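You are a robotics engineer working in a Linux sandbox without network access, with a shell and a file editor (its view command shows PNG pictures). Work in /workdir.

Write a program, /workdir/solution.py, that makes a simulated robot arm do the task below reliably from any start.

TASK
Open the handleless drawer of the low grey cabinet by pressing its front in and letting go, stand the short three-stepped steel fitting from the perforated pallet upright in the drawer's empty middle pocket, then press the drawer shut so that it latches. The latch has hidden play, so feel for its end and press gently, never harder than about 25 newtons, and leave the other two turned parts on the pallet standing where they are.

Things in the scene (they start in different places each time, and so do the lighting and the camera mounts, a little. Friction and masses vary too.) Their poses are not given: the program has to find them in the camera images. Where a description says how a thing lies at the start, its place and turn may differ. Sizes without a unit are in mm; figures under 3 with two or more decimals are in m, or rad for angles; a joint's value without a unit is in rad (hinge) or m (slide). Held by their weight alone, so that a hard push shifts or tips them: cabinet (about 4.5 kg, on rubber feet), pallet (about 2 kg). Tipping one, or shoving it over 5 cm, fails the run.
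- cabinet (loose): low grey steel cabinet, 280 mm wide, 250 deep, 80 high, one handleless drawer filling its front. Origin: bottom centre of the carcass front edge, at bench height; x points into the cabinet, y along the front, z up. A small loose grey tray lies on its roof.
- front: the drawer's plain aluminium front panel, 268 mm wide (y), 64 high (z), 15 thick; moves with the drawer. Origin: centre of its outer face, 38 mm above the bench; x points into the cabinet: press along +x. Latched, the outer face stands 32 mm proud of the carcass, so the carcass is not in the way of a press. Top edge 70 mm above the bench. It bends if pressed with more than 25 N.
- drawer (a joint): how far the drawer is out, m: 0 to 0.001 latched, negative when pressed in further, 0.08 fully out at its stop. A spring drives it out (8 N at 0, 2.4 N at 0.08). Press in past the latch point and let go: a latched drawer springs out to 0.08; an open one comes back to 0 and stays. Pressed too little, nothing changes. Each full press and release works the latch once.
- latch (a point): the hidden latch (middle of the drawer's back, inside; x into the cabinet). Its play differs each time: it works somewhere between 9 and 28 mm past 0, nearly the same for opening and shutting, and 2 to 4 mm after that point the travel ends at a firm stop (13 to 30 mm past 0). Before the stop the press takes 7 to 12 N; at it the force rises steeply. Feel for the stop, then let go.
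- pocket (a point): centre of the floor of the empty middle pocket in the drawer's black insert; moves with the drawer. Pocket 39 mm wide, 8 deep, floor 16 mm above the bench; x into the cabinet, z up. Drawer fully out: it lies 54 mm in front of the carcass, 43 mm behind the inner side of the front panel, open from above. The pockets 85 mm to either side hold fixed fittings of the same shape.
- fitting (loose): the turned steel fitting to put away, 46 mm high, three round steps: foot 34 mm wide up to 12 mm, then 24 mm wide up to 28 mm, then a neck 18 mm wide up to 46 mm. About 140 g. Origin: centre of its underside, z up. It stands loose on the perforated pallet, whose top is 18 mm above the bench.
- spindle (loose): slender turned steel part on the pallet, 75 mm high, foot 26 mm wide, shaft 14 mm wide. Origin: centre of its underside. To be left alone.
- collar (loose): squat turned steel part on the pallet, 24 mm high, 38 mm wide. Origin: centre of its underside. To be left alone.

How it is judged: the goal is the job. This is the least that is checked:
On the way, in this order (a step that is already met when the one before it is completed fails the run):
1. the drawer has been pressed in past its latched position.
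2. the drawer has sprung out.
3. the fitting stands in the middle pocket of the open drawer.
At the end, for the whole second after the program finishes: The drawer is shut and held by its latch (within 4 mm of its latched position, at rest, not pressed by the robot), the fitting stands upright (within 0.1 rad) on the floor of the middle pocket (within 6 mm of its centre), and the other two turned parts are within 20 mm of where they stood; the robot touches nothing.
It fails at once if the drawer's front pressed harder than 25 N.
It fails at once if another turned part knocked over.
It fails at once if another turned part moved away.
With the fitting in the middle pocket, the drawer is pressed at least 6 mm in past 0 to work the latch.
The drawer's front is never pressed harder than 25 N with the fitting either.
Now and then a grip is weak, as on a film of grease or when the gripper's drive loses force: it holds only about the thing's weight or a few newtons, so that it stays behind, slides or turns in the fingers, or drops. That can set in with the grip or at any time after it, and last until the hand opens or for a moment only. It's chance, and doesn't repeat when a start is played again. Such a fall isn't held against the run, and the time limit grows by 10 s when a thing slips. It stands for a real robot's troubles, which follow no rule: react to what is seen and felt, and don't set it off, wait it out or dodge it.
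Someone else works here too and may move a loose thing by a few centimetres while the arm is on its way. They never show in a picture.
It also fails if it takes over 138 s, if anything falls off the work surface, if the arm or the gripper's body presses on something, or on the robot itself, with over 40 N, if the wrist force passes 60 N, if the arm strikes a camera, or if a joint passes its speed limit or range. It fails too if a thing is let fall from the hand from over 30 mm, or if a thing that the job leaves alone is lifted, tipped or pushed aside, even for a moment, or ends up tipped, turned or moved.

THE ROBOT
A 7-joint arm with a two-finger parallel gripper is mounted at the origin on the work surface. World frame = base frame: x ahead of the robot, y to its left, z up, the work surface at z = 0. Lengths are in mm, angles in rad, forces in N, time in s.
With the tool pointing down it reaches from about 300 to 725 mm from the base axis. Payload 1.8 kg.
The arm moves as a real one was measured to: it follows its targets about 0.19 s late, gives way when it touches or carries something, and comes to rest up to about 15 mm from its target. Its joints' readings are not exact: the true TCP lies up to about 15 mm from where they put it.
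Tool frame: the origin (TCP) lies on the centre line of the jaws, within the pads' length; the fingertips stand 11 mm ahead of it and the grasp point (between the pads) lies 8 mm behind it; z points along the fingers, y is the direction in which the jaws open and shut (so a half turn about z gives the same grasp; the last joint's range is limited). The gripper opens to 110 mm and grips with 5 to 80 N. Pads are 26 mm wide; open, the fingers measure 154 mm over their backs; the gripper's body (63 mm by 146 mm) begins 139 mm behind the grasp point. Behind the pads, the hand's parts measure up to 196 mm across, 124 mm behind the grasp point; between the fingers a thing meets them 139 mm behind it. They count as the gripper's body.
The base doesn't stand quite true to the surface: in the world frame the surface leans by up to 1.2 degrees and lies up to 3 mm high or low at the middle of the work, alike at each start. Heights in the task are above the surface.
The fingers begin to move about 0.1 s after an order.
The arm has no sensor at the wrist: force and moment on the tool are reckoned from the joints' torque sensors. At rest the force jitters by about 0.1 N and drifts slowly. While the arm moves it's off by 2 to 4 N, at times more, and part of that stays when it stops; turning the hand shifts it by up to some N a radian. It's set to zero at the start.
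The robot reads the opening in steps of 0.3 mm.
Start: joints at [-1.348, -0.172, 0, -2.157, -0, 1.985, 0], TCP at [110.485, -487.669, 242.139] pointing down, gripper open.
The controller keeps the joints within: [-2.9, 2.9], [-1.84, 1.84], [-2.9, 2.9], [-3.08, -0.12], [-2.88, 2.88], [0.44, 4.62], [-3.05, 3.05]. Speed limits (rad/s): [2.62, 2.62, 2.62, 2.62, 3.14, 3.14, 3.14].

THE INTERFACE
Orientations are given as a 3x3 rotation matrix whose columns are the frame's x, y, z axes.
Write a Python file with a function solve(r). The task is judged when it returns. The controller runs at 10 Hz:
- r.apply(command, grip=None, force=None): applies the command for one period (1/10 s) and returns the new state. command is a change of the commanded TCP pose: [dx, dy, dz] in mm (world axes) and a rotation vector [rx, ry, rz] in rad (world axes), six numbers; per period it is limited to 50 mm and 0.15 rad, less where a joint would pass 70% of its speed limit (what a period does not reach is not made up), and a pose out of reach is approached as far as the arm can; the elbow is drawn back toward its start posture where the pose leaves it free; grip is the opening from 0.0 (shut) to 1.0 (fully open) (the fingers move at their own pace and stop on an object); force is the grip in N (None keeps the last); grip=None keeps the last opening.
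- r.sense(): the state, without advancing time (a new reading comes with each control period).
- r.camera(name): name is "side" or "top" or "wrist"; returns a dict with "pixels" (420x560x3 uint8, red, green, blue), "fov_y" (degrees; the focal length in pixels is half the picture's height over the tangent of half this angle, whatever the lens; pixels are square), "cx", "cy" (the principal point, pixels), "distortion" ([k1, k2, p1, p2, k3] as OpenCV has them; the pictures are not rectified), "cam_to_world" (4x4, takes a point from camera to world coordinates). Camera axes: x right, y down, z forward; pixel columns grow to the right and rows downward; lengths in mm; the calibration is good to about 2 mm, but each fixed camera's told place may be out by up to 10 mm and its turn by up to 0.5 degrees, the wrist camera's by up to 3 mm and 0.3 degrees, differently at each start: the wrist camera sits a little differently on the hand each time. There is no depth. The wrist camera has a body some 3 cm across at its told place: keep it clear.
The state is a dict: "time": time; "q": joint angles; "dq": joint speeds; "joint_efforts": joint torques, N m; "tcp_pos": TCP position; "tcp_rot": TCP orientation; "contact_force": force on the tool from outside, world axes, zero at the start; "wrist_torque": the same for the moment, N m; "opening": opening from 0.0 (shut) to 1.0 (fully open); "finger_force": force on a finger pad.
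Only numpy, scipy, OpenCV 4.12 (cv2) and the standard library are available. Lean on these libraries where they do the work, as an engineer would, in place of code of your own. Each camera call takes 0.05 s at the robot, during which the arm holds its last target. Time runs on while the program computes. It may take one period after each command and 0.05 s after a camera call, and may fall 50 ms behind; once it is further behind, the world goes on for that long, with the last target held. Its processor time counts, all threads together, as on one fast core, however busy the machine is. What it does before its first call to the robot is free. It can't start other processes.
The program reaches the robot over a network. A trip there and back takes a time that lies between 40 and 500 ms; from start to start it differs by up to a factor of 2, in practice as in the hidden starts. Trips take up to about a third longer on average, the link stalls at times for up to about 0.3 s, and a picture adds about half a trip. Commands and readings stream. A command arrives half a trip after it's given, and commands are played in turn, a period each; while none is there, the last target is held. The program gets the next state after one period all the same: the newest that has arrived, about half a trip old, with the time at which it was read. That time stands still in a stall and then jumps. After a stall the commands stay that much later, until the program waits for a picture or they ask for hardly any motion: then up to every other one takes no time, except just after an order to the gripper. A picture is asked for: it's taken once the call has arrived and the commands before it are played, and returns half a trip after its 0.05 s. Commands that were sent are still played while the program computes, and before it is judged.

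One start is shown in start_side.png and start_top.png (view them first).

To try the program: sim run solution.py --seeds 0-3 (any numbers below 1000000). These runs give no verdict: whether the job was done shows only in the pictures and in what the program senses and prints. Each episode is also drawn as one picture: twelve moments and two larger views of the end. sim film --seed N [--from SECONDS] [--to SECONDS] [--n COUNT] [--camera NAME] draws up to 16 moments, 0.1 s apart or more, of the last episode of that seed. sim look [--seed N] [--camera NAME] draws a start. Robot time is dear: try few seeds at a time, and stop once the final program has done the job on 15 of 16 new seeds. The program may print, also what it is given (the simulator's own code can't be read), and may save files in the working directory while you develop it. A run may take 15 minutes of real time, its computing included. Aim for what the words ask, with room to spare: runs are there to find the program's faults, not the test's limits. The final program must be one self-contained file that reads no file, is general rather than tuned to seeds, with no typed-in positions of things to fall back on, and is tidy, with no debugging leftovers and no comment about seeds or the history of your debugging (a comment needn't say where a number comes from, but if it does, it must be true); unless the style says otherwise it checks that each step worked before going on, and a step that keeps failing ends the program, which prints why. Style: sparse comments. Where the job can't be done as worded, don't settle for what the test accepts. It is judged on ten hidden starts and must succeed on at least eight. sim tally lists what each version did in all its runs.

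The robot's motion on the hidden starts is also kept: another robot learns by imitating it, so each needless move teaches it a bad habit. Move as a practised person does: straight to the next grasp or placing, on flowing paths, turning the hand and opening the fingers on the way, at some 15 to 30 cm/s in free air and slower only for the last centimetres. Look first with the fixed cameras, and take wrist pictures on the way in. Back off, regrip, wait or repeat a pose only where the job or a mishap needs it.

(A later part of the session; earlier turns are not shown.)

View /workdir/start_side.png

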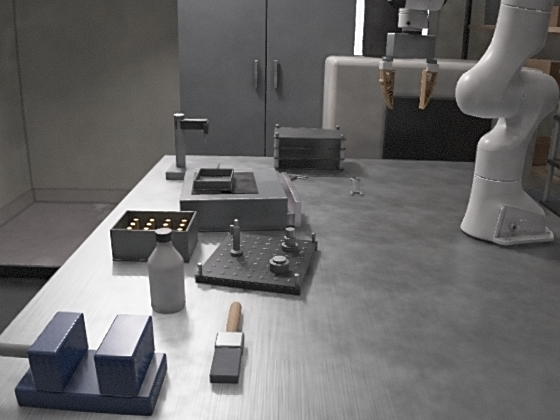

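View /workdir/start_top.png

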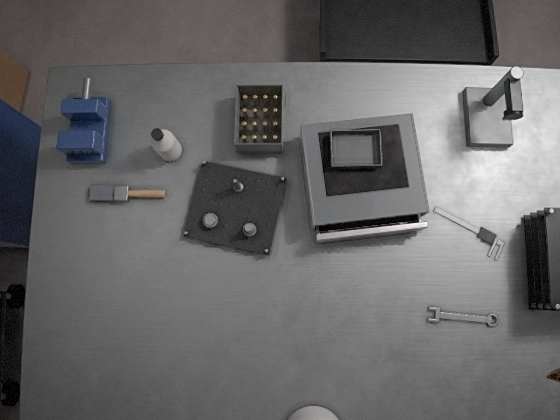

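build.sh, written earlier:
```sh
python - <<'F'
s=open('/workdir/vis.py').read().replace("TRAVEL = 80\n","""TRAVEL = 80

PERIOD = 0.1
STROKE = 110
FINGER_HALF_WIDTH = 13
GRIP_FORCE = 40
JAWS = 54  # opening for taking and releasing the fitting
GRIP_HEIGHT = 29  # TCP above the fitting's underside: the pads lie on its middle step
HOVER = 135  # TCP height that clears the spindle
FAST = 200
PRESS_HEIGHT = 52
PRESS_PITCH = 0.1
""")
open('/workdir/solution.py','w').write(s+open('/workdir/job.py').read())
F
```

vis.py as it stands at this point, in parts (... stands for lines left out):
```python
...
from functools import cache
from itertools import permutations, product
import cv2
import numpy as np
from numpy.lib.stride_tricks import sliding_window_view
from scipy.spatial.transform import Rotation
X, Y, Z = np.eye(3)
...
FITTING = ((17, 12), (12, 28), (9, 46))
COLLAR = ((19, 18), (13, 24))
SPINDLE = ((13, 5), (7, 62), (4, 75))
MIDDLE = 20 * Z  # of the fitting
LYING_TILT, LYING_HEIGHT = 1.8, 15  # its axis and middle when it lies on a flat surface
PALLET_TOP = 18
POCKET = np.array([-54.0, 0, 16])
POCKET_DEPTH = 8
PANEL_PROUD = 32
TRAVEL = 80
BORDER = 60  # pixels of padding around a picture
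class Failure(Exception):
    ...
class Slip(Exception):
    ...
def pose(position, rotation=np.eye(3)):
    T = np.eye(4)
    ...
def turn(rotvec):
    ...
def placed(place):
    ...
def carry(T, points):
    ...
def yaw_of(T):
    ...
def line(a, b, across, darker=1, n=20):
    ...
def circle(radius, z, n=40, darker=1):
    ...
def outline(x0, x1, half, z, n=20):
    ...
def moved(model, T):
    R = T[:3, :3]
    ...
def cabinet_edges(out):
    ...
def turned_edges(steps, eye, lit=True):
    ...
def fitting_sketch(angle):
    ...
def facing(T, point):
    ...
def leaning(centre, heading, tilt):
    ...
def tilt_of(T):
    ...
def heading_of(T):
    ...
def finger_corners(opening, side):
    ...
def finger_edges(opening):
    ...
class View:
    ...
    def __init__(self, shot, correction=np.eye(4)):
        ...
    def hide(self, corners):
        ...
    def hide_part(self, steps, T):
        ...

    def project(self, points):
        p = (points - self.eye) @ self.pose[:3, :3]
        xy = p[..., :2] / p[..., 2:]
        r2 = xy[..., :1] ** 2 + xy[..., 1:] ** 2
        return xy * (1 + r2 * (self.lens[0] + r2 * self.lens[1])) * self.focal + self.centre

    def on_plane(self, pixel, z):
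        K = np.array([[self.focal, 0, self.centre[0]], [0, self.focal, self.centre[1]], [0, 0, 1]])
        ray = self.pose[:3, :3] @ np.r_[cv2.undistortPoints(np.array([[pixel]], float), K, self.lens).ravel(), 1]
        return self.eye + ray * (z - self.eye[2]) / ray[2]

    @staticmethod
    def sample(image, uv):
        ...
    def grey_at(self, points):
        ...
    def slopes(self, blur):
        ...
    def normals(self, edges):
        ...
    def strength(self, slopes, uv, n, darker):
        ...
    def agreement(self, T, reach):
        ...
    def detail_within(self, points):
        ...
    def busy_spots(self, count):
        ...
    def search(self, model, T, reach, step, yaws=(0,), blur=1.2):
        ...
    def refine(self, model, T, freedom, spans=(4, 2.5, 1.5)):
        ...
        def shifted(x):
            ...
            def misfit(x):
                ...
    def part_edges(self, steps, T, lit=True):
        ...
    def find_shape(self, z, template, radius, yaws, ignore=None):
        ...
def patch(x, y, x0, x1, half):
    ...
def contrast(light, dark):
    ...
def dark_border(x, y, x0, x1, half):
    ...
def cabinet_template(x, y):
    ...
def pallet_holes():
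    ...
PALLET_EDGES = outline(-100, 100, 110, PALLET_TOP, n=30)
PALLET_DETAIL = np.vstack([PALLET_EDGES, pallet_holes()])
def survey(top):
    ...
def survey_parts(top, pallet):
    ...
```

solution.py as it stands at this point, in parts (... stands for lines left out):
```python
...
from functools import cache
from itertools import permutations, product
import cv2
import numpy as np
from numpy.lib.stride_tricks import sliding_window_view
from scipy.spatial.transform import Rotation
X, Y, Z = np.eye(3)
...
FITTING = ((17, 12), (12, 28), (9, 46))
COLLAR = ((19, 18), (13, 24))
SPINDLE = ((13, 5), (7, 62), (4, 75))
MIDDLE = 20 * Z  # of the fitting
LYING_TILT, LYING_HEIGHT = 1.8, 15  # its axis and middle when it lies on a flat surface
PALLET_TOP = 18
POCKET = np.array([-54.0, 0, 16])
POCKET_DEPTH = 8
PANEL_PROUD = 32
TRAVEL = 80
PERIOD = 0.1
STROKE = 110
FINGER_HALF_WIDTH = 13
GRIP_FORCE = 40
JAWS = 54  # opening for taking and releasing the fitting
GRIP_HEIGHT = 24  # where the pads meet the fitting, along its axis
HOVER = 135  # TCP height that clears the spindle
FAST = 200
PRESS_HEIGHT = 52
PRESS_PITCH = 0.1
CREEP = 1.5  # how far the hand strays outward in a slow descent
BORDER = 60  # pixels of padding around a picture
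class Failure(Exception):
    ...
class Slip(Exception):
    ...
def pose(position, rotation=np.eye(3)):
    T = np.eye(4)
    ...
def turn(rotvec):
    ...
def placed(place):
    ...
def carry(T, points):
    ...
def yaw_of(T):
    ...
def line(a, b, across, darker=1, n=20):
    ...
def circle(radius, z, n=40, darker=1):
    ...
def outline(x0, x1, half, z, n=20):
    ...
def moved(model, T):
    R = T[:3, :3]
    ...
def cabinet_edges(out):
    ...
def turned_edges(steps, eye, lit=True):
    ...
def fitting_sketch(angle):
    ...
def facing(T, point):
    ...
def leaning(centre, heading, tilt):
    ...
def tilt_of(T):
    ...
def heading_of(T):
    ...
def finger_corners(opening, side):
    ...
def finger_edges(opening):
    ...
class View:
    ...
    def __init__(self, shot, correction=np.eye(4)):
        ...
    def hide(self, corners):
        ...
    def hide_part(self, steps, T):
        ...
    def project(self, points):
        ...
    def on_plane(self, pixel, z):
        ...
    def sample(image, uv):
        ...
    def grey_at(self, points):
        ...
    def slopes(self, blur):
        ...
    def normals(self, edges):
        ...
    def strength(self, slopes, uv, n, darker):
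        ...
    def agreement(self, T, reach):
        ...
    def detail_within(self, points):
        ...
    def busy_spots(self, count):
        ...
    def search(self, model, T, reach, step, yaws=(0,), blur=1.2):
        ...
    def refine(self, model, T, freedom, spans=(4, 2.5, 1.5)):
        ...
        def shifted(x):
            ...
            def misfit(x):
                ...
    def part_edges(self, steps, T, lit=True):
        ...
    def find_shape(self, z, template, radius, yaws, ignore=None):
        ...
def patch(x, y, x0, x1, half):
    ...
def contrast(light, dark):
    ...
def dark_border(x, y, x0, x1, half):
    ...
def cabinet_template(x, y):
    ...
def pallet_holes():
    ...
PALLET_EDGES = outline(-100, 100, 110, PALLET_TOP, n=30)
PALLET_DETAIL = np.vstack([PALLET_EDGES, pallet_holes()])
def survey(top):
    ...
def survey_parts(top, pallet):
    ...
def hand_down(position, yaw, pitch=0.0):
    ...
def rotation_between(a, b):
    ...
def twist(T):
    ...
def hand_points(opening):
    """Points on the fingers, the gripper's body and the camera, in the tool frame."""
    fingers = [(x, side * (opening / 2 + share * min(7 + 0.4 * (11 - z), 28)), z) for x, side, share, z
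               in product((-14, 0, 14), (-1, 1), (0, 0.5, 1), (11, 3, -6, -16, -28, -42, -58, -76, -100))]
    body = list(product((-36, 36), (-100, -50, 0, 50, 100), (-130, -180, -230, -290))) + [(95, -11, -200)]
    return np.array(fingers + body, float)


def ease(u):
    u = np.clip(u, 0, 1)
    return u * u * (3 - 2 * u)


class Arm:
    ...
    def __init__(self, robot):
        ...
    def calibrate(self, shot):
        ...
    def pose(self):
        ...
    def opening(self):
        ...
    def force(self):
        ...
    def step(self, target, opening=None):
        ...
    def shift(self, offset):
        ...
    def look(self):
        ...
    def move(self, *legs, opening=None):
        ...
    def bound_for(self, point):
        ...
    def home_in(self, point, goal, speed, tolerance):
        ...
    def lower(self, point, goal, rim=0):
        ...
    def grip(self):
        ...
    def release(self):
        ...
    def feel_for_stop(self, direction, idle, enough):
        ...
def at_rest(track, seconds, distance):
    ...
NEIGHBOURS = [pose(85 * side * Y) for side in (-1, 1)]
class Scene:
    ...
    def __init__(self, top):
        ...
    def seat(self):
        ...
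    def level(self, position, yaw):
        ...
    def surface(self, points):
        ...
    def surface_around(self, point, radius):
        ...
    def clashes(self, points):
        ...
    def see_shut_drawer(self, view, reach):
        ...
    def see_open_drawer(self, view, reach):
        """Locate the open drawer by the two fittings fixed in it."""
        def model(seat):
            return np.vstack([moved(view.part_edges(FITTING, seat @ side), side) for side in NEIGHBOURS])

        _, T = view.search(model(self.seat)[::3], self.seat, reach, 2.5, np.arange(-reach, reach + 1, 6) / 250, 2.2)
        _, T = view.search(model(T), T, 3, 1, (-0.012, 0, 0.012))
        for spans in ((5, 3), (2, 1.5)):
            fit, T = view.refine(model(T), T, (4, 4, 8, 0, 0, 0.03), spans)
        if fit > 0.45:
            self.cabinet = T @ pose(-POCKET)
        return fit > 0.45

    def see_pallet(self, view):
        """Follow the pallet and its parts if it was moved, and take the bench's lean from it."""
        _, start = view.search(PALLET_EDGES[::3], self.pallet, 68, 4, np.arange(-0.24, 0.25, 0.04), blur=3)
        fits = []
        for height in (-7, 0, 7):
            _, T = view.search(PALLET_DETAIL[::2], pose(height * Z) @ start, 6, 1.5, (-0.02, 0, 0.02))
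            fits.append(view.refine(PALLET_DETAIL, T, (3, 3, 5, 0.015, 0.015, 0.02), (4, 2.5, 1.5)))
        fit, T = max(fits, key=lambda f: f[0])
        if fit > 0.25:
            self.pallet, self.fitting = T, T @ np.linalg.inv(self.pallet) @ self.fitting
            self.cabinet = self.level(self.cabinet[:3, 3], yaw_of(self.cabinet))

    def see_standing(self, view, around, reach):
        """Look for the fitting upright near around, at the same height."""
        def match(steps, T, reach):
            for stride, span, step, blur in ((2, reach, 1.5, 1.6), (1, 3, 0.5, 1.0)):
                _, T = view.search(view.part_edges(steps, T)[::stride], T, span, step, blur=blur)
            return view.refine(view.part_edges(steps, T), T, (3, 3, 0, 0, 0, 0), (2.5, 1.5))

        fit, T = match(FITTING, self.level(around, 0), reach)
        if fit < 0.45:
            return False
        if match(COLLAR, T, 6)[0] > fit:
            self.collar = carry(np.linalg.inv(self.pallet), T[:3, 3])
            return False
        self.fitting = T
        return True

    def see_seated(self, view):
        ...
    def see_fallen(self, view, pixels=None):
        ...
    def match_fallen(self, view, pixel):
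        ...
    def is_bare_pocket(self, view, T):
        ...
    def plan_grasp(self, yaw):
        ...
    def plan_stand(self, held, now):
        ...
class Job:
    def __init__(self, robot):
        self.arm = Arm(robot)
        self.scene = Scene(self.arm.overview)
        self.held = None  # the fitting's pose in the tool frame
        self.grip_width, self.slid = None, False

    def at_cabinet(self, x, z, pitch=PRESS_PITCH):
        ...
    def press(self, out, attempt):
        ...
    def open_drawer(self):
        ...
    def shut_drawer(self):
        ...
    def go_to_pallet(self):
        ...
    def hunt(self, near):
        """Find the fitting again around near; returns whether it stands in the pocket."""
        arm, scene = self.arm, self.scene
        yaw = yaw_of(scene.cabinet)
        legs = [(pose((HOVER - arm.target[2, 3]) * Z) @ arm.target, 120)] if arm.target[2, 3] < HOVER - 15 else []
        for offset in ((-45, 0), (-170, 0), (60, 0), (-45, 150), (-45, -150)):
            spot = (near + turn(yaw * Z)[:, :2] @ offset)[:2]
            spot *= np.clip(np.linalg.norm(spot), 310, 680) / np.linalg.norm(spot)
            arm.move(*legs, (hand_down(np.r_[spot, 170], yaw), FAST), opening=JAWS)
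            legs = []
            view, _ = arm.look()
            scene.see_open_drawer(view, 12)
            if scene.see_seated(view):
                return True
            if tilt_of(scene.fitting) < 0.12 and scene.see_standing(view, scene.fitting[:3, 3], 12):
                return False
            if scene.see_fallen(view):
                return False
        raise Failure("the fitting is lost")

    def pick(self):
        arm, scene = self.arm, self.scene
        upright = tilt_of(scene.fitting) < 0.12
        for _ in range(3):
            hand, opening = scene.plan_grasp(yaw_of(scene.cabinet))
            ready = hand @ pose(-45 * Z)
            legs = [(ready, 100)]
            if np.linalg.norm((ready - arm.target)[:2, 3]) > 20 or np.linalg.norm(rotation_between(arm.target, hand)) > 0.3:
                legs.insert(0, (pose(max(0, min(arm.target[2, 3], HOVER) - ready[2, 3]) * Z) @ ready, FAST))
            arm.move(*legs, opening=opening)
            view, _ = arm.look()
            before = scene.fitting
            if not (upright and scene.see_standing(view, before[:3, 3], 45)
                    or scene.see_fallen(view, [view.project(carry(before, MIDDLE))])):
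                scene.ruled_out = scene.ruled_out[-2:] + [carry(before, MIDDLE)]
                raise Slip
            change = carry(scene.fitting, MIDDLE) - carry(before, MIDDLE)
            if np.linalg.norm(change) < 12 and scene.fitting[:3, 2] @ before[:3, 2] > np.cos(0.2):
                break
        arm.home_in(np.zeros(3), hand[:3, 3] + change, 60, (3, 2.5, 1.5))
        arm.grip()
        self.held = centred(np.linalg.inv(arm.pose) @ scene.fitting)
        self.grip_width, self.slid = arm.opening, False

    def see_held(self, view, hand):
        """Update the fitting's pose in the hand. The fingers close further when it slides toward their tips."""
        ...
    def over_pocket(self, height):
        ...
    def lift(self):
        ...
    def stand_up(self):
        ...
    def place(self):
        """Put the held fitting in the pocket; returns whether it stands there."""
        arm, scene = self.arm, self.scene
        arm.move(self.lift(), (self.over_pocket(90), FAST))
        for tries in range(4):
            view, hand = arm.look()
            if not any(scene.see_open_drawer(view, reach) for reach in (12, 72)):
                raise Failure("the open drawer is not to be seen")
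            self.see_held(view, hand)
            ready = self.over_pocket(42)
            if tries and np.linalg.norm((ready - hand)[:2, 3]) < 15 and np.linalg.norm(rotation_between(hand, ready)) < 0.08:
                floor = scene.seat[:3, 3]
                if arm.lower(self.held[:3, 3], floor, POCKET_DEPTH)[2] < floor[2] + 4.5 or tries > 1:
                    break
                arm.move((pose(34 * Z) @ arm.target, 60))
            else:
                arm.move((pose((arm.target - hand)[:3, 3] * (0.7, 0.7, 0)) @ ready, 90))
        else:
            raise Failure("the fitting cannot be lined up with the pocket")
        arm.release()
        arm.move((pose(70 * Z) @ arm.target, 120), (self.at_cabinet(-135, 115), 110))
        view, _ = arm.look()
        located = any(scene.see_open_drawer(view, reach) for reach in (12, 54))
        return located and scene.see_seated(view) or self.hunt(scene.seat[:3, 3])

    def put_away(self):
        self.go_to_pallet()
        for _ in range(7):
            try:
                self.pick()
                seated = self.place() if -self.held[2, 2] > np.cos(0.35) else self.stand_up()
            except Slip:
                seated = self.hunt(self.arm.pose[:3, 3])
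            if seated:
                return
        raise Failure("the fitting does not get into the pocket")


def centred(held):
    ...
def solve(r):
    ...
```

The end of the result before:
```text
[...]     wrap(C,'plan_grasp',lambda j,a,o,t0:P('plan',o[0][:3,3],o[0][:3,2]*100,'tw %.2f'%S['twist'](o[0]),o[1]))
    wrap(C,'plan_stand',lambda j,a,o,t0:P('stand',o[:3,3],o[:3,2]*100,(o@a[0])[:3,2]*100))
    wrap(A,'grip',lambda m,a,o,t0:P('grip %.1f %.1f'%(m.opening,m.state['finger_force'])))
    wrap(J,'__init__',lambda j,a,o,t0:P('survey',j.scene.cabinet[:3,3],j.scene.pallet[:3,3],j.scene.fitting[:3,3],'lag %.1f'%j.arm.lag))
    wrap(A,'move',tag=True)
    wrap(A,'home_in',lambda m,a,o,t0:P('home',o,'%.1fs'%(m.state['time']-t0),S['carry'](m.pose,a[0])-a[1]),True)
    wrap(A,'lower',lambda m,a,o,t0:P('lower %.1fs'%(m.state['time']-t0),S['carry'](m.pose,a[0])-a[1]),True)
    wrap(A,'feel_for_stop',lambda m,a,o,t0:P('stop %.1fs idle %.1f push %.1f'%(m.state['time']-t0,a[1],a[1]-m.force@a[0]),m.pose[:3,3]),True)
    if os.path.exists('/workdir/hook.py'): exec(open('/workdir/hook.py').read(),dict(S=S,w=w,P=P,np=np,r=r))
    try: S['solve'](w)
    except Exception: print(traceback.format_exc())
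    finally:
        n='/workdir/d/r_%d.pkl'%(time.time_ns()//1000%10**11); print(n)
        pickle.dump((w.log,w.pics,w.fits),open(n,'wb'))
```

```bash
cd /workdir && sed -n 298,368p job.py; cat t5.py; cat t4.py; sim tally | tail -20
```

```text
        return False

    def see_fallen(self, view, pixels=None):
        """Look for the fitting in any attitude, near the given pixels or wherever something shows."""
        view.hide_part(COLLAR, self.pallet @ pose(self.collar))
        view.hide_part(SPINDLE, self.pallet @ pose(self.spindle))
        for side in NEIGHBOURS:
            view.hide_part(FITTING, self.seat @ side)
        matches = []
        for pixel in view.busy_spots(8) if pixels is None else pixels:
            score, T = self.match_fallen(view, pixel)
            if all(np.linalg.norm((carry(T, MIDDLE) - p)[:2]) > 15 for p in self.ruled_out):
                matches.append((score, T))
        score, T = max(matches, key=lambda m: m[0], default=(0, None))
        if score > 0.14:
            self.fitting = T
        return score > 0.14

    def match_fallen(self, view, pixel):
        ground = self.surface_around(view.on_plane(pixel, 25), 28)
        low, high = ground.min(), ground.max()
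        flat = high - low < 4
        rests = [(0, ground[0] + MIDDLE[2]), (LYING_TILT, np.median(ground) + LYING_HEIGHT)]
        if not flat:
            rests += product((0.3, 1.1, 1.35, 1.6, LYING_TILT), np.arange(low + 17, min(high, low + 25) + 18, 14))
        poses = [leaning(view.on_plane(pixel, z), heading, tilt) for tilt, z in rests
                 for heading in np.linspace(0, 2 * np.pi, 1 + int(44 * np.sin(tilt)), endpoint=False)]
        starts, fits = [], []
        for _, T in sorted((view.agreement(T, 22) for T in poses), key=lambda m: -m[0])[:60]:
            if len(starts) < 10 and all(np.linalg.norm((T - other)[:3, 2:] * (30, 1)) > 11 for other in starts):
                starts.append(T)
        for T in starts:
            for spans in ((3, 2), (1.5,)):
                frame = placed(np.r_[carry(T, MIDDLE), heading_of(T)])
                local = np.linalg.inv(frame) @ T
                freedom = (4, 4, 0, 0, 0, 0.1) if flat else (4, 4, 5, 0.1, 0.1, 0.1)
                fit, frame = view.refine(moved(view.part_edges(FITTING, T, lit=False), local), frame, freedom, spans)
                T = frame @ local
            sunk = self.surface(frame[None, :3, 3])[0] + 4 > frame[2, 3]
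            detail = view.detail_within(carry(T, view.part_edges(FITTING, T, lit=False)[:, :3])) if flat else 1
            fits.append((0 if sunk or self.is_bare_pocket(view, T) else fit * view.agreement(T, 0)[0], detail, T))
        score, _, T = max(fits, key=lambda m: m[0] * m[1] ** 0.7)
        ring = carry(T, MIDDLE) + circle(12, 0)[:, :3]
        on_bare_bench = self.surface(ring).max() < 12 and self.top.grey_at(ring).std() < 0.05
        return score * (2 if on_bare_bench else 1), T

    def is_bare_pocket(self, view, T):
        """Whether a match at the pocket is as dark as the insert around it."""
        body = carry(T, np.vstack([circle(5, z, 8)[:, :3] for z in (12, 28, 40, 46)]))
        insert = carry(self.seat, circle(28, POCKET_DEPTH)[:, :3])
        return (np.linalg.norm((carry(T, MIDDLE) - self.seat[:3, 3])[:2]) < 30
                and np.median(view.grey_at(body)) < np.median(view.grey_at(insert)) + 0.12)

    def plan_grasp(self, yaw):
        """The clearest grasp on the fitting's middle step, turned from yaw as little as may be: (pose, opening)."""
        tilt, heading = tilt_of(self.fitting), heading_of(self.fitting)
        if tilt < 0.12:
            attitudes = [(abs(d), yaw + d, 0) for d in np.arange(-4, 5) * 0.4]
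        else:
            sides = ((0, -1), (np.pi, 1)) if tilt < 0.7 else ((0, -1),)
            attitudes = [(4 * abs(d) + 2 * (1 - share) + 0.2 * (1 - np.cos(heading + flip - yaw)),
                          heading + flip + d, sign * share * min(tilt, 0.45))
                         for (flip, sign), d, share in product(sides, (0, -0.15, 0.15, -0.3, 0.3), (1, 0.5, 0))]
        grasps = []
        for (cost, direction, pitch), opening, along in product(attitudes, (JAWS, 44, 36), (0, 4)):
            hand = hand_down(carry(self.fitting, (GRIP_HEIGHT + 6 * (tilt > 0.7) + along) * Z), direction, pitch) @ pose(-3 * Z)
            tips = carry(hand, np.array([(-FINGER_HALF_WIDTH, 0, 11), (FINGER_HALF_WIDTH, 0, 11)]))
            hand = hand @ pose(-max(0, self.surface_around(tips.mean(0), 8).min() + 2 - tips[:, 2].min()) * Z)
            if abs(twist(hand)) < 2.88:
                cost += (JAWS - opening) / 20 + along / 4 + self.clashes(carry(hand, hand_points(opening)))
                grasps.append((cost, hand, opening))
from u import *
from solution import *
from t1 import draw,big
import time
def views(f):
    log,pics,fits=pickle.load(open(f,'rb'))
    a=Arm.__new__(Arm);a.state=pics[1][2];a.calibrate(pics[1][1])
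    for i,(n,c,s) in enumerate(pics):
        if n!='wrist' or i<2: continue
        v=View(c,a.correction);H=v.pose@np.linalg.inv(a.mount)
        for sd in(-1,1): v.hide(carry(H,finger_corners(s['opening']*110,sd)))
        yield i,v,H,s,c
def sc(v,T):
    T=facing(T,v.eye);s=carry(np.linalg.inv(T),v.eye);E=moved(fitting_sketch(round(np.arctan2(s[0],s[2]),1)),T)
    uv,n=v.normals(E);g=v.sample(v.slopes(.9),uv[None])[0];g=g[:,0]+1j*g[:,1];n=n[:,0]+1j*n[:,1]
    vis=v.sample(v.clear,uv[None])[0]
    al=np.linalg.norm(v.project(E[:,:3]+E[:,3:6])-uv,axis=1)
    vote=((g*np.conj(n))**2).real/(abs(g)**2+.06**2)
    return (vote*vis).sum()/np.sqrt(vis.sum())/8
if __name__=='__main__':
  ims=[]
  for f in sorted(glob.glob('d/r_*')):
    for i,v,H,s,c in views(f):
        if not(s['finger_force']>20 and s['opening']>.1): continue
        R=[]
        for z,a,x in product(np.arange(24,56,3.),np.arange(-5,6)*.12,np.arange(-6,6.1,1)):
            h=pose(6*Z,turn(a*Y))@pose([x,0,z-6],np.diag([1.,-1,-1]));R.append((sc(v,H@h),z,a,x,h))
        R.sort(key=lambda r:-r[0]);b=R[0];far=[r for r in R if abs(r[2])>.2][0];nom=[r for r in R if r[1]==30 and abs(r[2])<.01][0]
        print(f[4:-4],i,'%.1f'%(s['opening']*110),np.round(b[:4],2),'tilted',np.round(far[:4],2),'nom',np.round(nom[:4],2))
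        im=cv2.convertScaleAbs(big(c,3),alpha=1.5);draw(im,v,v.part_edges(FITTING,H@b[4],False)[::3],H@b[4],3);ims.append(im[600:900,780:1020])
  while len(ims)%8: ims.append(ims[0]*0)
  cv2.imwrite('d/a.png',np.vstack([np.hstack(ims[i:i+8]) for i in range(0,len(ims),8)]))
from u import *
from solution import *
from t1 import draw,big
import time
fs='18665841234 18665946037 18674098150 18669837600 18701469102 18703436248'.split()
ims=[]
for f in fs:
    log,pics,fits=pickle.load(open('d/r_%s.pkl'%f,'rb'));cab,pal,oth,mount,corr,p=pickle.load(open('d/drop_%d.pkl'%len(log),'rb'))
    S=Scene(View(pics[0][1]))
    def look(i,op):
        v=View(pics[i][1],corr);H=v.pose@np.linalg.inv(mount)
        for sd in(-1,1): v.hide(carry(H,finger_corners(op,sd)))
        return v
    t=time.process_time();S.see_pallet(look(4,54));print(f,'pallet',S.pallet[:3,3],pal[:3,3],S.pallet[:2,2],time.process_time()-t,S.collar,S.spindle);S.cabinet=cab
    for i in (-4,-2):
        v=look(i,110);t=time.process_time();ok=S.see_fallen(v);t=time.process_time()-t
        sp=v.busy_spots(8);print('  ',ok,'%.1f'%t,carry(S.fitting,MIDDLE),S.fitting[:3,2],np.array([S.match_fallen(v,q)[0] for q in sp]))
    h,op=S.plan_grasp(yaw_of(cab));print('   grasp',h[:3,3],h[:3,2],twist(h),op,S.clashes(carry(h,hand_points(op))))
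    st=S.plan_stand(centred(np.linalg.inv(h)@S.fitting),h);print('   stand',st[:3,3],st[:3,2],(st@centred(np.linalg.inv(h)@S.fitting))[:3,2])
    im=(big(pics[-2][1],1.1)*cv2.resize(.6+.4*v.clear,None,fx=1.1,fy=1.1)[...,None]).astype(np.uint8);draw(im,v,v.part_edges(FITTING,S.fitting,False)[::2],S.fitting,1.1);ims.append(im)
    for k,q in enumerate(sp): cv2.putText(im,str(k),tuple((q*1.1).astype(int).tolist()),0,.5,(0,0,255),2)
cv2.imwrite('d/a.png',np.vstack([np.hstack(ims[:3]),np.hstack(ims[3:])]))
version 1, cap.py: 12 runs, on seeds 0-11; peak wrist force 0 N, highest fall 0 mm, largest shift of a thing to be left alone 0 mm
version 2, e1.py: 1 runs, on seeds 1; peak wrist force 18 N, highest fall 0 mm, largest shift of a thing to be left alone 0 mm
version 3, dev.py: 12 runs, on seeds 0-9; peak wrist force 20 N, highest fall 70 mm, largest shift of a thing to be left alone 0 mm
version 4, dev.py: 4 runs, on seeds 4-7; peak wrist force 24 N, highest fall 56 mm, largest shift of a thing to be left alone 70 mm
version 5, dev.py: 18 runs, on seeds 10-25; peak wrist force 24 N, highest fall 88 mm, largest shift of a thing to be left alone 29 mm
The program as it stands hasn't run.
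```

```bash
cd /workdir && python - <<'F'
import re
s=open('job.py').read()
s=s.replace("""        if fit > 0.45:
            self.cabinet = T @ pose(-POCKET)
        return fit > 0.45
""","""        found = fit > 0.45 and all(view.shows(carry(T @ side, MIDDLE)) for side in NEIGHBOURS)
        if found:
            self.cabinet = T @ pose(-POCKET)
        return found
""")
open('job.py','w').write(s)
s=open('vis.py').read()
s=s.replace("""    def on_plane(self""","""    def shows(self, point):
        pixel = self.project(point)
        return (pixel > 0).all() and (pixel < self.size).all()

    def on_plane(self""")
open('vis.py','w').write(s)
F
sh build.sh
cat > t6.py <<'F'
from t5 import *
import sys
for f in sys.argv[1:]:
    log,pics,fits=pickle.load(open(f,'rb'))
    S=Scene(View(pics[0][1]))
    V=list(views(f))
    S.see_shut_drawer(V[0][1],90); print(f,S.see_open_drawer(V[1][1],54),S.cabinet[:3,3]); c0=S.cabinet
    for i,v,H,s,c in V[2:]:
        out=[]
        for r in (12,72):
            S.cabinet=c0 if r==12 else pose(np.array([-25,28,0.]))@c0
            ok=S.see_open_drawer(v,r); out+= [ok,(S.cabinet-c0)[:3,3].round(1)]
        print(i,H[:3,3].round(),[v.shows(carry(c0@pose(POCKET)@n,MIDDLE)) for n in NEIGHBOURS],*out)
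F
python t6.py d/r_20458991063.pkl d/r_20427126353.pkl d/r_20522839005.pkl; sim tally --help 2>&1 | head
```

```text
d/r_20458991063.pkl True [ 509.001 -156.917   -0.619]
4 [409. 395. 134.] [np.False_, np.False_] False [0. 0. 0.] False [-25.  28.   0.]
5 [438. 386.  95.] [np.False_, np.False_] False [0. 0. 0.] False [-25.  28.   0.]
6 [407. -65. 164.] [np.True_, np.True_] True [ 1.2 -0.7  2.5] True [ 1.2 -0.7  2.5]
7 [ 451. -229.  118.] [np.True_, np.True_] True [-0.  -0.3 -1.5] True [-0.1 -0.2 -1.7]
8 [ 455. -233.  115.] [np.True_, np.True_] True [-0.1 -0.2 -1.5] True [-0.1 -0.2 -1.5]
9 [ 425. -244.  164.] [np.True_, np.True_] True [-0.5 -0.1 -1.7] True [-0.5 -0.1 -1.8]
10 [ 451. -238.  118.] [np.True_, np.True_] True [-0.1  0.7 -1.7] True [-0.1  0.7 -1.8]
11 [ 423. -246.  164.] [np.True_, np.True_] True [-0.3  0.7 -2.3] True [-0.3  0.7 -2.3]
12 [ 450. -238.  118.] [np.True_, np.True_] True [-0.5  1.6 -2.4] True [-0.5  1.6 -2.4]
13 [ 422. -246.  164.] [np.True_, np.True_] True [-0.3  1.1 -1.8] True [-0.3  1.1 -1.8]
14 [ 449. -239.  118.] [np.True_, np.True_] True [-0.1  1.9 -1.7] True [-0.2  2.  -1.9]
15 [ 421. -245.  164.] [np.True_, np.True_] True [-0.2  2.1 -1.8] True [-0.2  2.1 -1.8]
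16 [ 448. -238.  118.] [np.True_, np.True_] True [-0.1  2.7 -1.9] True [-0.1  2.7 -1.8]
17 [ 421. -244.  164.] [np.True_, np.True_] True [-0.2  2.7 -1.7] True [-0.2  2.7 -1.7]
18 [ 449. -237.  118.] [np.True_, np.True_] True [-0.2  3.5 -2. ] True [-0.2  3.5 -2. ]
19 [ 421. -243.  164.] [np.True_, np.True_] True [-0.2  3.4 -1.8] True [-0.2  3.4 -1.9]
d/r_20427126353.pkl True [600.092 -82.097   4.412]
4 [469. 298. 138.] [np.False_, np.False_] False [0. 0. 0.] False [-25.  28.   0.]
5 [500. 291.  95.] [np.False_, np.False_] False [0. 0. 0.] False [-25.  28.   0.]
6 [498. 111. 166.] [np.False_, np.True_] False [0. 0. 0.] False [-25.  28.   0.]
7 [557.   6.  87.] [np.True_, np.True_] True [0.5 2.  1.9] True [0.5 2.  1.9]
8 [533. -37.  99.] [np.True_, np.True_] False [0. 0. 0.] False [-25.  28.   0.]
d/r_20522839005.pkl True [ 473.724 -181.152    0.94 ]
4 [369. 195. 137.] [np.False_, np.False_] False [0. 0. 0.] False [-25.  28.   0.]
5 [402. 197.  98.] [np.False_, np.False_] False [0. 0. 0.] False [-25.  28.   0.]
6 [ 393. -138.  135.] [np.True_, np.True_] True [0.9 0.1 1.1] True [0.9 0.1 1.1]
7 [ 365. -140.  164.] [np.True_, np.True_] True [ 0.2 -0.7  1.3] True [ 0.2 -0.7  1.3]
8 [ 379. -136.   87.] [np.True_, np.True_] False [0. 0. 0.] False [-25.  28.   0.]
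9 [ 336. -132.  168.] [np.True_, np.True_] True [-0.3 -1.5  0.5] True [-0.3 -1.5  0.4]
10 [ 390. -316.   79.] [np.True_, np.False_] False [0. 0. 0.] False [-25.  28.   0.]
11 [ 347. -326.  167.] [np.True_, np.True_] True [-1.1 -1.8 -4.3] True [-14.2   5.6  -2.3]
12 [ 231. -321.  167.] [np.False_, np.False_] False [0. 0. 0.] False [-25.  28.   0.]
13 [ 235. -445.   70.] [np.False_, np.False_] False [0. 0. 0.] False [-25.  28.   0.]
14 [ 216. -462.  167.] [np.False_, np.False_] False [0. 0. 0.] False [-25.  28.   0.]
15 [  82. -458.  166.] [np.False_, np.False_] False [0. 0. 0.] False [-25.  28.   0.]
16 [ 304. -453.  168.] [np.True_, np.False_] False [0. 0. 0.] False [-25.  28.   0.]
17 [ 258. -577.   80.] [np.False_, np.False_] False [0. 0. 0.] False [-25.  28.   0.]
18 [ 197. -593.  177.] [np.False_, np.False_] False [0. 0. 0.] False [-25.  28.   0.]
19 [ 224. -642.   48.] [np.False_, np.False_] False [0. 0. 0.] False [-25.  28.   0.]
20 [ 121. -482.  136.] [np.False_, np.False_] False [0. 0. 0.] False [-25.  28.   0.]
21 [  -9. -483.  136.] [np.False_, np.False_] False [0. 0. 0.] False [-25.  28.   0.]
22 [ 212. -447.  141.] [np.False_, np.False_] False [0. 0. 0.] False [-25.  28.   0.]
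23 [ 120. -337.  137.] [np.False_, np.False_] False [0. 0. 0.] False [-25.  28.   0.]
24 [  96. -490.  140.] [np.False_, np.False_] False [0. 0. 0.] False [-25.  28.   0.]
usage: sim tally [-h] [program]

positional arguments:
  program

options:
  -h, --help  show this help message and exit
```

```bash
cd /workdir && python - <<'F'
s=open('job.py').read()
def rep(a,b):
    global s
    assert s.count(a)==1,(a,s.count(a))
    s=s.replace(a,b)
rep("""    def see_pallet(self, view):""","""    def follow_drawer(self, view):
        \"\"\"Locate the open drawer, searching wider if it is not where it was.\"\"\"
        return view.shows(self.seat[:3, 3]) and any(self.see_open_drawer(view, reach) for reach in (12, 72))

    def see_pallet(self, view):""")
rep("""        if fit < 0.45:
            return False
        if match(COLLAR""","""        if fit < 0.45 or any(np.linalg.norm((T - self.seat @ side)[:2, 3]) < 20 for side in NEIGHBOURS):
            return False
        if match(COLLAR""")
rep('''    def see_fallen(self, view, pixels=None):
        """Look for the fitting in any attitude, near the given pixels or wherever something shows."""''',
'''    def see_fallen(self, view, pixels, around, reach, enough):
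        """Look for the fitting in any attitude near the given pixels, within reach of around."""''')
rep("""        for pixel in view.busy_spots(8) if pixels is None else pixels:
            score, T = self.match_fallen(view, pixel)
            if all(np.linalg.norm((carry(T, MIDDLE) - p)[:2]) > 15 for p in self.ruled_out):
                matches.append((score, T))
        score, T = max(matches, key=lambda m: m[0], default=(0, None))
        if score > 0.14:
            self.fitting = T
        return score > 0.14
""","""        for pixel in pixels or view.busy_spots(8):
            score, T = self.match_fallen(view, pixel)
            middle = carry(T, MIDDLE)
            if flat_distance(middle, around) < reach and all(flat_distance(middle, p) > 15 for p in self.ruled_out):
                matches.append((score, T))
        score, T = max(matches, key=lambda m: m[0], default=(0, None))
        if score > enough:
            self.fitting = T
        return score > enough
""")
rep("""        on_bare_bench = self.surface(ring).max() < 12 and self.top.grey_at(ring).std() < 0.05
        return score * (2 if on_bare_bench else 1), T
""","""        if self.surface(ring).max() < 12:  # on the bench, what the first picture showed there is not the fitting
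            score *= 2 if self.top.grey_at(ring).std() < 0.05 else 0.6
        return score, T
""")
rep("""        return (np.linalg.norm((carry(T, MIDDLE) - self.seat[:3, 3])[:2]) < 30
""","""        return (flat_distance(carry(T, MIDDLE), self.seat[:3, 3]) < 30
""")
rep("""np.linalg.norm((T - self.seat @ side)[:2, 3]) < 20""","""flat_distance(T[:3, 3], (self.seat @ side)[:3, 3]) < 20""")
rep("""def ease(u):""","""def flat_distance(a, b):
    return np.linalg.norm((a - b)[:2])


def ease(u):""")
rep("""        yaw = yaw_of(scene.cabinet)
        legs =""","""        yaw, self.last_seen = yaw_of(scene.cabinet), near
        legs =""")
rep("""            scene.see_open_drawer(view, 12)
            if scene.see_seated(view):""","""            if scene.follow_drawer(view) and scene.see_seated(view):""")
rep("scene.see_fallen(view):","scene.see_fallen(view, None, near, 260, 0.14):")
rep("""    def pick(self):
        arm, scene = self.arm, self.scene
""","""    def pick(self):
        \"\"\"Take the fitting; returns False if a closer look shows that it is not there.\"\"\"
        arm, scene = self.arm, self.scene
""")
rep("""            before = scene.fitting
            if not (upright and scene.see_standing(view, before[:3, 3], 45)
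                    or scene.see_fallen(view, [view.project(carry(before, MIDDLE))])):
                scene.ruled_out = scene.ruled_out[-2:] + [carry(before, MIDDLE)]
                raise Slip
            change = carry(scene.fitting, MIDDLE) - carry(before, MIDDLE)
""","""            scene.follow_drawer(view)
            before, middle = scene.fitting, carry(scene.fitting, MIDDLE)
            if not (upright and scene.see_standing(view, before[:3, 3], 45)
                    or scene.see_fallen(view, [view.project(middle)], middle, 45, 0.1)):
                scene.ruled_out = scene.ruled_out[-2:] + [middle]
                return False
            change = carry(scene.fitting, MIDDLE) - middle
""")
rep("""        self.grip_width, self.slid = arm.opening, False

""","""        self.grip_width, self.slid = arm.opening, False
        return True

""")
rep("if not any(scene.see_open_drawer(view, reach) for reach in (12, 72)):","if not scene.follow_drawer(view):")
rep("""        located = any(scene.see_open_drawer(view, reach) for reach in (12, 54))
        return located and scene.see_seated(view) or""","""        return scene.follow_drawer(view) and scene.see_seated(view) or""")
rep("""                self.pick()
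                seated = self.place() if -self.held[2, 2] > np.cos(0.35) else self.stand_up()
""","""                if self.pick():
                    seated = self.place() if -self.held[2, 2] > np.cos(0.35) else self.stand_up()
                else:
                    seated = self.hunt(self.last_seen)
""")
rep("""        self.grip_width, self.slid = None, False
""","""        self.grip_width, self.slid = None, False
        self.last_seen = self.scene.fitting[:3, 3]
""")
open('job.py','w').write(s)
F
sh build.sh; sim run dev.py --seeds 20,22,23 2>&1 | tail -150
```

```text
     36.0 unseated tilt 0.001
     39.3 FALLEN True [ 393.7 -104.6   30.1] [-19.  -91.1 -36.7] [ 6.4  8.8  8.7 16.9  3.9  6.6 16.8  8.9]
     39.4 plan [ 389.4 -125.    41.1] [  8.9  42.6 -90. ] tw -1.47 54
     42.9 open True 0.60 [ 475.3 -178.2   -2.3] -0.026
     43.3 FALLEN False [ 393.7 -104.6   30.1] [-19.  -91.1 -36.7] [16.3]
     46.7 open True 0.73 [ 473.8 -182.6    2.4] -0.029
     46.7 standing False 0.33 [397.5 -86.4  37.4] [-22.2  94.5  19.6]
     46.7 unseated tilt 0.001
     50.6 FALLEN True [ 382.3 -329.1   16.5] [  0.7 -88.8  45.9] [ 7.  11.3 15.6  5.6 11.   7.7  8.3 14.2]
     50.6 plan [ 382.3 -339.3   23.7] [ -0.4  43.5 -90. ] tw -0.84 54
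     53.9 open True 0.56 [ 468.9 -180.7    1.5] 0.018
     54.4 FALLEN False [ 382.3 -329.1   16.5] [  0.7 -88.8  45.9] [8.1]
     57.5 open True 0.74 [ 473.3 -182.4    2.6] -0.029
     57.5 standing False 0.36 [ 382.1 -311.3    7.3] [ -37.  -130.5  -10.7]
     57.5 unseated tilt 0.001
     61.4 FALLEN True [398.8 -68.1  36.4] [-98.1   2.9  19.3] [ 7.   8.6  6.4  5.  39.   7.4  6.9 14.2]
     61.4 plan [389.  -67.8  41.3] [   0.    0. -100.] tw -2.85 54
     65.7 open False 0.75 [ 473.3 -182.4    2.6] -0.029
     66.2 open False 0.27 [ 473.3 -182.4    2.6] -0.029
     66.5 FALLEN True [400.2 -64.7  35.2] [98.7  0.3 16.1] [13.8]
     66.6 plan [411.4 -65.1  39.5] [-41.6  12.7 -90. ] tw -0.14 54
     70.5 open False 0.81 [ 473.3 -182.4    2.6] -0.029
     70.9 open False 0.81 [ 473.3 -182.4    2.6] -0.029
     71.4 FALLEN False [400.2 -64.7  35.2] [98.7  0.3 16.1] [7.8]
     73.1 open True 0.74 [ 473.8 -182.6    2.4] -0.029
     73.1 standing False 0.38 [380.5 -64.8  31.9] [-39.2 116.2  14.1]
     73.1 unseated tilt 0.001
     76.1 FALLEN False [400.2 -64.7  35.2] [98.7  0.3 16.1] [ 8.7  9.  16.   5.9 36.5  8.8  9.8 14. ]
     77.3 open True 0.73 [ 473.3 -183.1    1.8] -0.028
     77.3 standing False 0.29 [380.5 -64.8  31.9] [-38.6 116.8  14.8]
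     77.3 unseated tilt 0.001
     80.2 FALLEN False [400.2 -64.7  35.2] [98.7  0.3 16.1] [ 7.8  5.9 10.5  9.4  7.4  6.7 11.2  0. ]
     81.8 open True 0.90 [ 474.6 -182.1    3. ] -0.032
     81.8 standing False 0.30 [380.5 -64.8  31.9] [-39.9 115.5  13.5]
     81.8 unseated tilt 0.001
     85.0 FALLEN False [400.2 -64.7  35.2] [98.7  0.3 16.1] [12.1  3.9  3.6  8.   5.1  6.5 10.7  0. ]
     86.5 open False 0.74 [ 474.6 -182.1    3. ] -0.032
     86.9 open False 0.73 [ 474.6 -182.1    3. ] -0.032
     90.5 FALLEN False [400.2 -64.7  35.2] [98.7  0.3 16.1] [ 5.5  6.7  0.  11.3  5.7 17.2  0.  17.6]
     92.6 open True 0.73 [ 473.1 -183.    -1.3] -0.030
     92.6 standing False 0.27 [380.5 -64.8  31.9] [-38.4 116.5  17.8]
     92.6 unseated tilt 0.001
     96.0 FALLEN False [400.2 -64.7  35.2] [98.7  0.3 16.1] [ 4.1  6.5 10.8  6.9  8.2 13.7 10.8  8.5]
    Stopped: the fitting is lost
    /workdir/d/r_20881481578.pkl
seed 22: ran (66.42 s, 8.52 s of it while the program computed)
  peaks (forces smoothed over 0.04 s; joint_speed as a share of its limit): {'wrist_N': 15.84, 'joint_speed': 0.45}
  printed:
      0.8 survey [ 504.9 -150.9    0. ] [495.7 365.5   0. ] [436.4 392.4  18. ] lag 5.0
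      3.9 shut True 0.67 [ 508.5 -156.5    0.5] 0.031
      8.5 stop 3.4s idle 1.9 push 16.0 [ 482.6 -154.1   50.5]
     10.6 open True 0.76 [ 509.  -156.9   -0.7] 0.032
     14.0 pallet [506.1 365.7  -0.4] exp [444.5 418.2  16.6]
     14.1 standing True [0.63, 0.47] [444.4 392.   16.6] [ -0.1 -26.2   0. ]
     14.1 plan [444.  392.1  43.6] [   0.    0. -100.] tw -0.69 54
     15.3 standing True [0.58, 0.36] [444.2 392.8  16.6] [-0.1  0.9  0. ]
     17.3 home None 2.0s [ 2.3 -2.5  2.9]
     17.9 grip 19.2 40.0
     17.9 FORCED drop at [22]
     21.8 open False 0.27 [ 484.  -128.9   -0.7] -0.028
     22.3 open True 0.72 [ 510.7 -157.7    2.3] 0.028
     22.3 standing False 0.30 [444.2 392.8  16.6] [-12.3 552.   -0.9]
     22.3 unseated tilt 0.001
     22.3 standing False 0.00 [444.2 392.8  16.6] [0. 0. 0.]
     25.8 FALLEN True [399.5  -0.5  19.4] [-33.9  90.9 -24.2] [ 7.2  4.5 19.7 17.2  0.   4.2  4.5  0. ]
     25.8 plan [395.7   9.8  19.7] [ 15.2 -40.8 -90. ] tw 1.90 54
     29.7 open False 0.84 [ 510.7 -157.7    2.3] 0.028
     30.1 open False 0.84 [ 510.7 -157.7    2.3] 0.028
     30.2 FALLEN True [402.8   6.8  15.3] [-16.8  95.9 -22.7] [21.7]
     31.7 home None 1.5s [-1.3  0.9  3.4]
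     32.3 grip 19.5 39.9
     32.3 stand [329.4  84.1  32.1] [-22.   86.4 -45.4] [-6.3 24.6 96.7]
     37.9 lower 2.4s [ 4.6  1.8 -5.1]
     42.7 standing False 0.39 [334.4  82.8  -0.8] [0. 0. 0.]
     46.2 FALLEN True [335.3  85.5  19. ] [  0.   0. 100.] [ 8.4 37.9  6.5  7.6  0.   8.6  5.2 22.5]
     46.3 plan [335.3  85.5  26. ] [   0.    0. -100.] tw -0.22 54
     47.7 standing True [0.5, 0.35] [335.8  89.2  -1. ] [0.6 3.7 0. ]
     49.3 home None 1.6s [-0.7  1.2  2.9]
     49.9 grip 19.0 40.0
     52.3 open True 0.75 [ 510.  -157.4    0.4] 0.029
     52.3 held 0.68 [ 1.  -0.3 28.8] [-0.7 -0. ] op 19.0
     53.5 open True 0.79 [ 510.2 -156.4    0.2] 0.029
     53.5 held 0.68 [ 0.8 -0.4 28.8] [-0.1 -0. ] op 19.0
     55.9 lower 2.4s [-0.1  0.1  2.4]
     57.8 open True 0.73 [ 510.2 -155.8    0.1] 0.035
     57.8 standing True [0.66, 0.46] [ 456.2 -159.9   15.3] [ 0.2 -2.3  0. ]
     57.8 SEATED tilt 0.017
     63.2 stop 3.0s idle 1.2 push 16.0 [ 482.8 -160.1   49.9]
     65.0 open False 0.11 [ 510.2 -155.8    0.1] 0.035
     65.0 shut True 0.64 [ 509.5 -156.1    0.5] 0.034
    /workdir/d/r_20812029807.pkl
seed 23: ran (72.22 s, 11.39 s of it while the program computed)
  peaks (forces smoothed over 0.04 s; joint_speed as a share of its limit): {'wrist_N': 17.94, 'joint_speed': 0.55}
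  printed:
      0.8 survey [595.7 -79.1   0. ] [536.6 343.8   0. ] [504.1 294.1  18. ] lag 4.8
      4.5 shut True 0.72 [599.1 -81.4   5.4] -0.215
      9.5 stop 3.8s idle -5.4 push 15.8 [580.1 -76.4  56.6]
     11.7 open True 0.74 [600.1 -82.    4.2] -0.215
     14.1 pallet [544.2 345.9   2.5] exp [508.7 321.8  20.4]
     14.1 standing True [0.63, 0.53] [508.6 294.5  20.4] [ -0.1 -27.3   0. ]
     14.1 plan [508.2 294.9  47.4] [   0.    0. -100.] tw -0.74 54
     15.3 standing True [0.73, 0.36] [508.9 295.2  20.4] [0.3 0.8 0. ]
     17.2 home None 1.9s [ 0.8 -1.7  3.4]
     17.8 grip 18.7 40.0
     17.8 FORCED drop at [10]
     20.7 open False 0.33 [575.1 -54.    4.2] -0.275
     21.1 open False 0.34 [575.1 -54.    4.2] -0.275
     21.1 standing False 0.14 [508.9 295.2  20.4] [0. 0. 0.]
     25.1 FALLEN True [565.4  12.5  38.5] [ -1.6   0.5 100. ] [39.5  6.8  6.5 15.1  6.4 35.4  3.3  5.2]
     25.2 plan [565.3  12.5  45.5] [   0.    0. -100.] tw -0.30 54
     26.7 open False 0.26 [575.1 -54.    4.2] -0.275
     27.0 open True 0.78 [600.9 -80.7   6.2] -0.215
     27.0 standing False 0.73 [565.7  12.4  18.5] [0. 0. 0.]
     27.5 FALLEN False [565.4  12.5  38.5] [ -1.6   0.5 100. ] [6.]
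     29.0 open False 0.75 [600.9 -80.7   6.2] -0.215
     29.6 open False 0.30 [600.9 -80.7   6.2] -0.215
     29.6 standing False 0.77 [565.7  12.4  18.5] [0. 0. 0.]
     33.0 FALLEN True [510.9 122.9  18.5] [-19.6 -94.7 -25.5] [ 3.8  9.   3.3  9.6  0.  27.7  6.7  5.2]
     33.0 plan [508.7 112.1  18.7] [  8.8  42.6 -90. ] tw -1.99 54
     36.5 FALLEN True [501.4 129.2  11.3] [-31.  -92.2 -23. ] [84.2]
     36.5 plan [497.8 118.4  16.2] [  7.1  21.1 -97.5] tw -2.13 54
     37.8 FALLEN True [503.2 129.   13.1] [-31.3 -92.6 -21. ] [74.3]
     40.0 home None 2.1s [-2.6 -0.9  1.5]
     40.6 grip 19.2 40.0
     40.6 stand [445.7 113.8  37.7] [ 22.  -86.4 -45.4] [ 11.1 -43.7  89.3]
     45.6 lower 2.1s [3.8 1.2 0.2]
     49.7 standing True [0.48, 0.41] [443.9 112.6  -0.1] [-3.6 -9.  -0. ]
     49.7 plan [443.5 113.1  26.9] [   0.    0. -100.] tw -0.46 54
     51.1 open False 0.40 [600.9 -80.7   6.2] -0.215
     51.7 open False 0.21 [600.9 -80.7   6.2] -0.215
     51.7 standing False 0.42 [443.9 112.6  -0.1] [0. 0. 0.]
     52.1 FALLEN True [441.3 115.5  14.9] [-2.4  2.6 99.9] [34.2]
     53.9 home None 1.8s [ 0.3 -0.2  3.4]
     54.5 grip 19.5 40.0
     56.6 open True 0.81 [601.  -82.4   5.4] -0.216
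     56.6 held 0.62 [-0.7  1.5 28.8] [-3.6 -0. ] op 19.5
     57.7 open True 0.80 [601.1 -81.5   5.2] -0.215
     57.7 held 0.71 [-0.8  1.2 28.8] [-3.7  0. ] op 19.5
     60.6 lower 2.9s [-0.6  1.3 -6.4]
     62.6 open True 0.77 [600.9 -80.9   5.1] -0.213
     62.6 standing True [0.61, 0.46] [550.  -69.1  20. ] [2.2 0.2 0. ]
     62.6 SEATED tilt 0.031
     68.9 stop 3.9s idle -4.7 push 15.9 [580.4 -73.8  56.4]
     70.8 open False 0.11 [600.9 -80.9   5.1] -0.213
     70.8 shut True 0.63 [600.  -80.9   5.7] -0.212
    /workdir/d/r_20822891569.pkl
seed 20 drawn, picture: /workdir/pics/film_50_20.png
seed 22 drawn, picture: /workdir/pics/film_50_22.png
seed 23 drawn, picture: /workdir/pics/film_50_23.png
3 run
```

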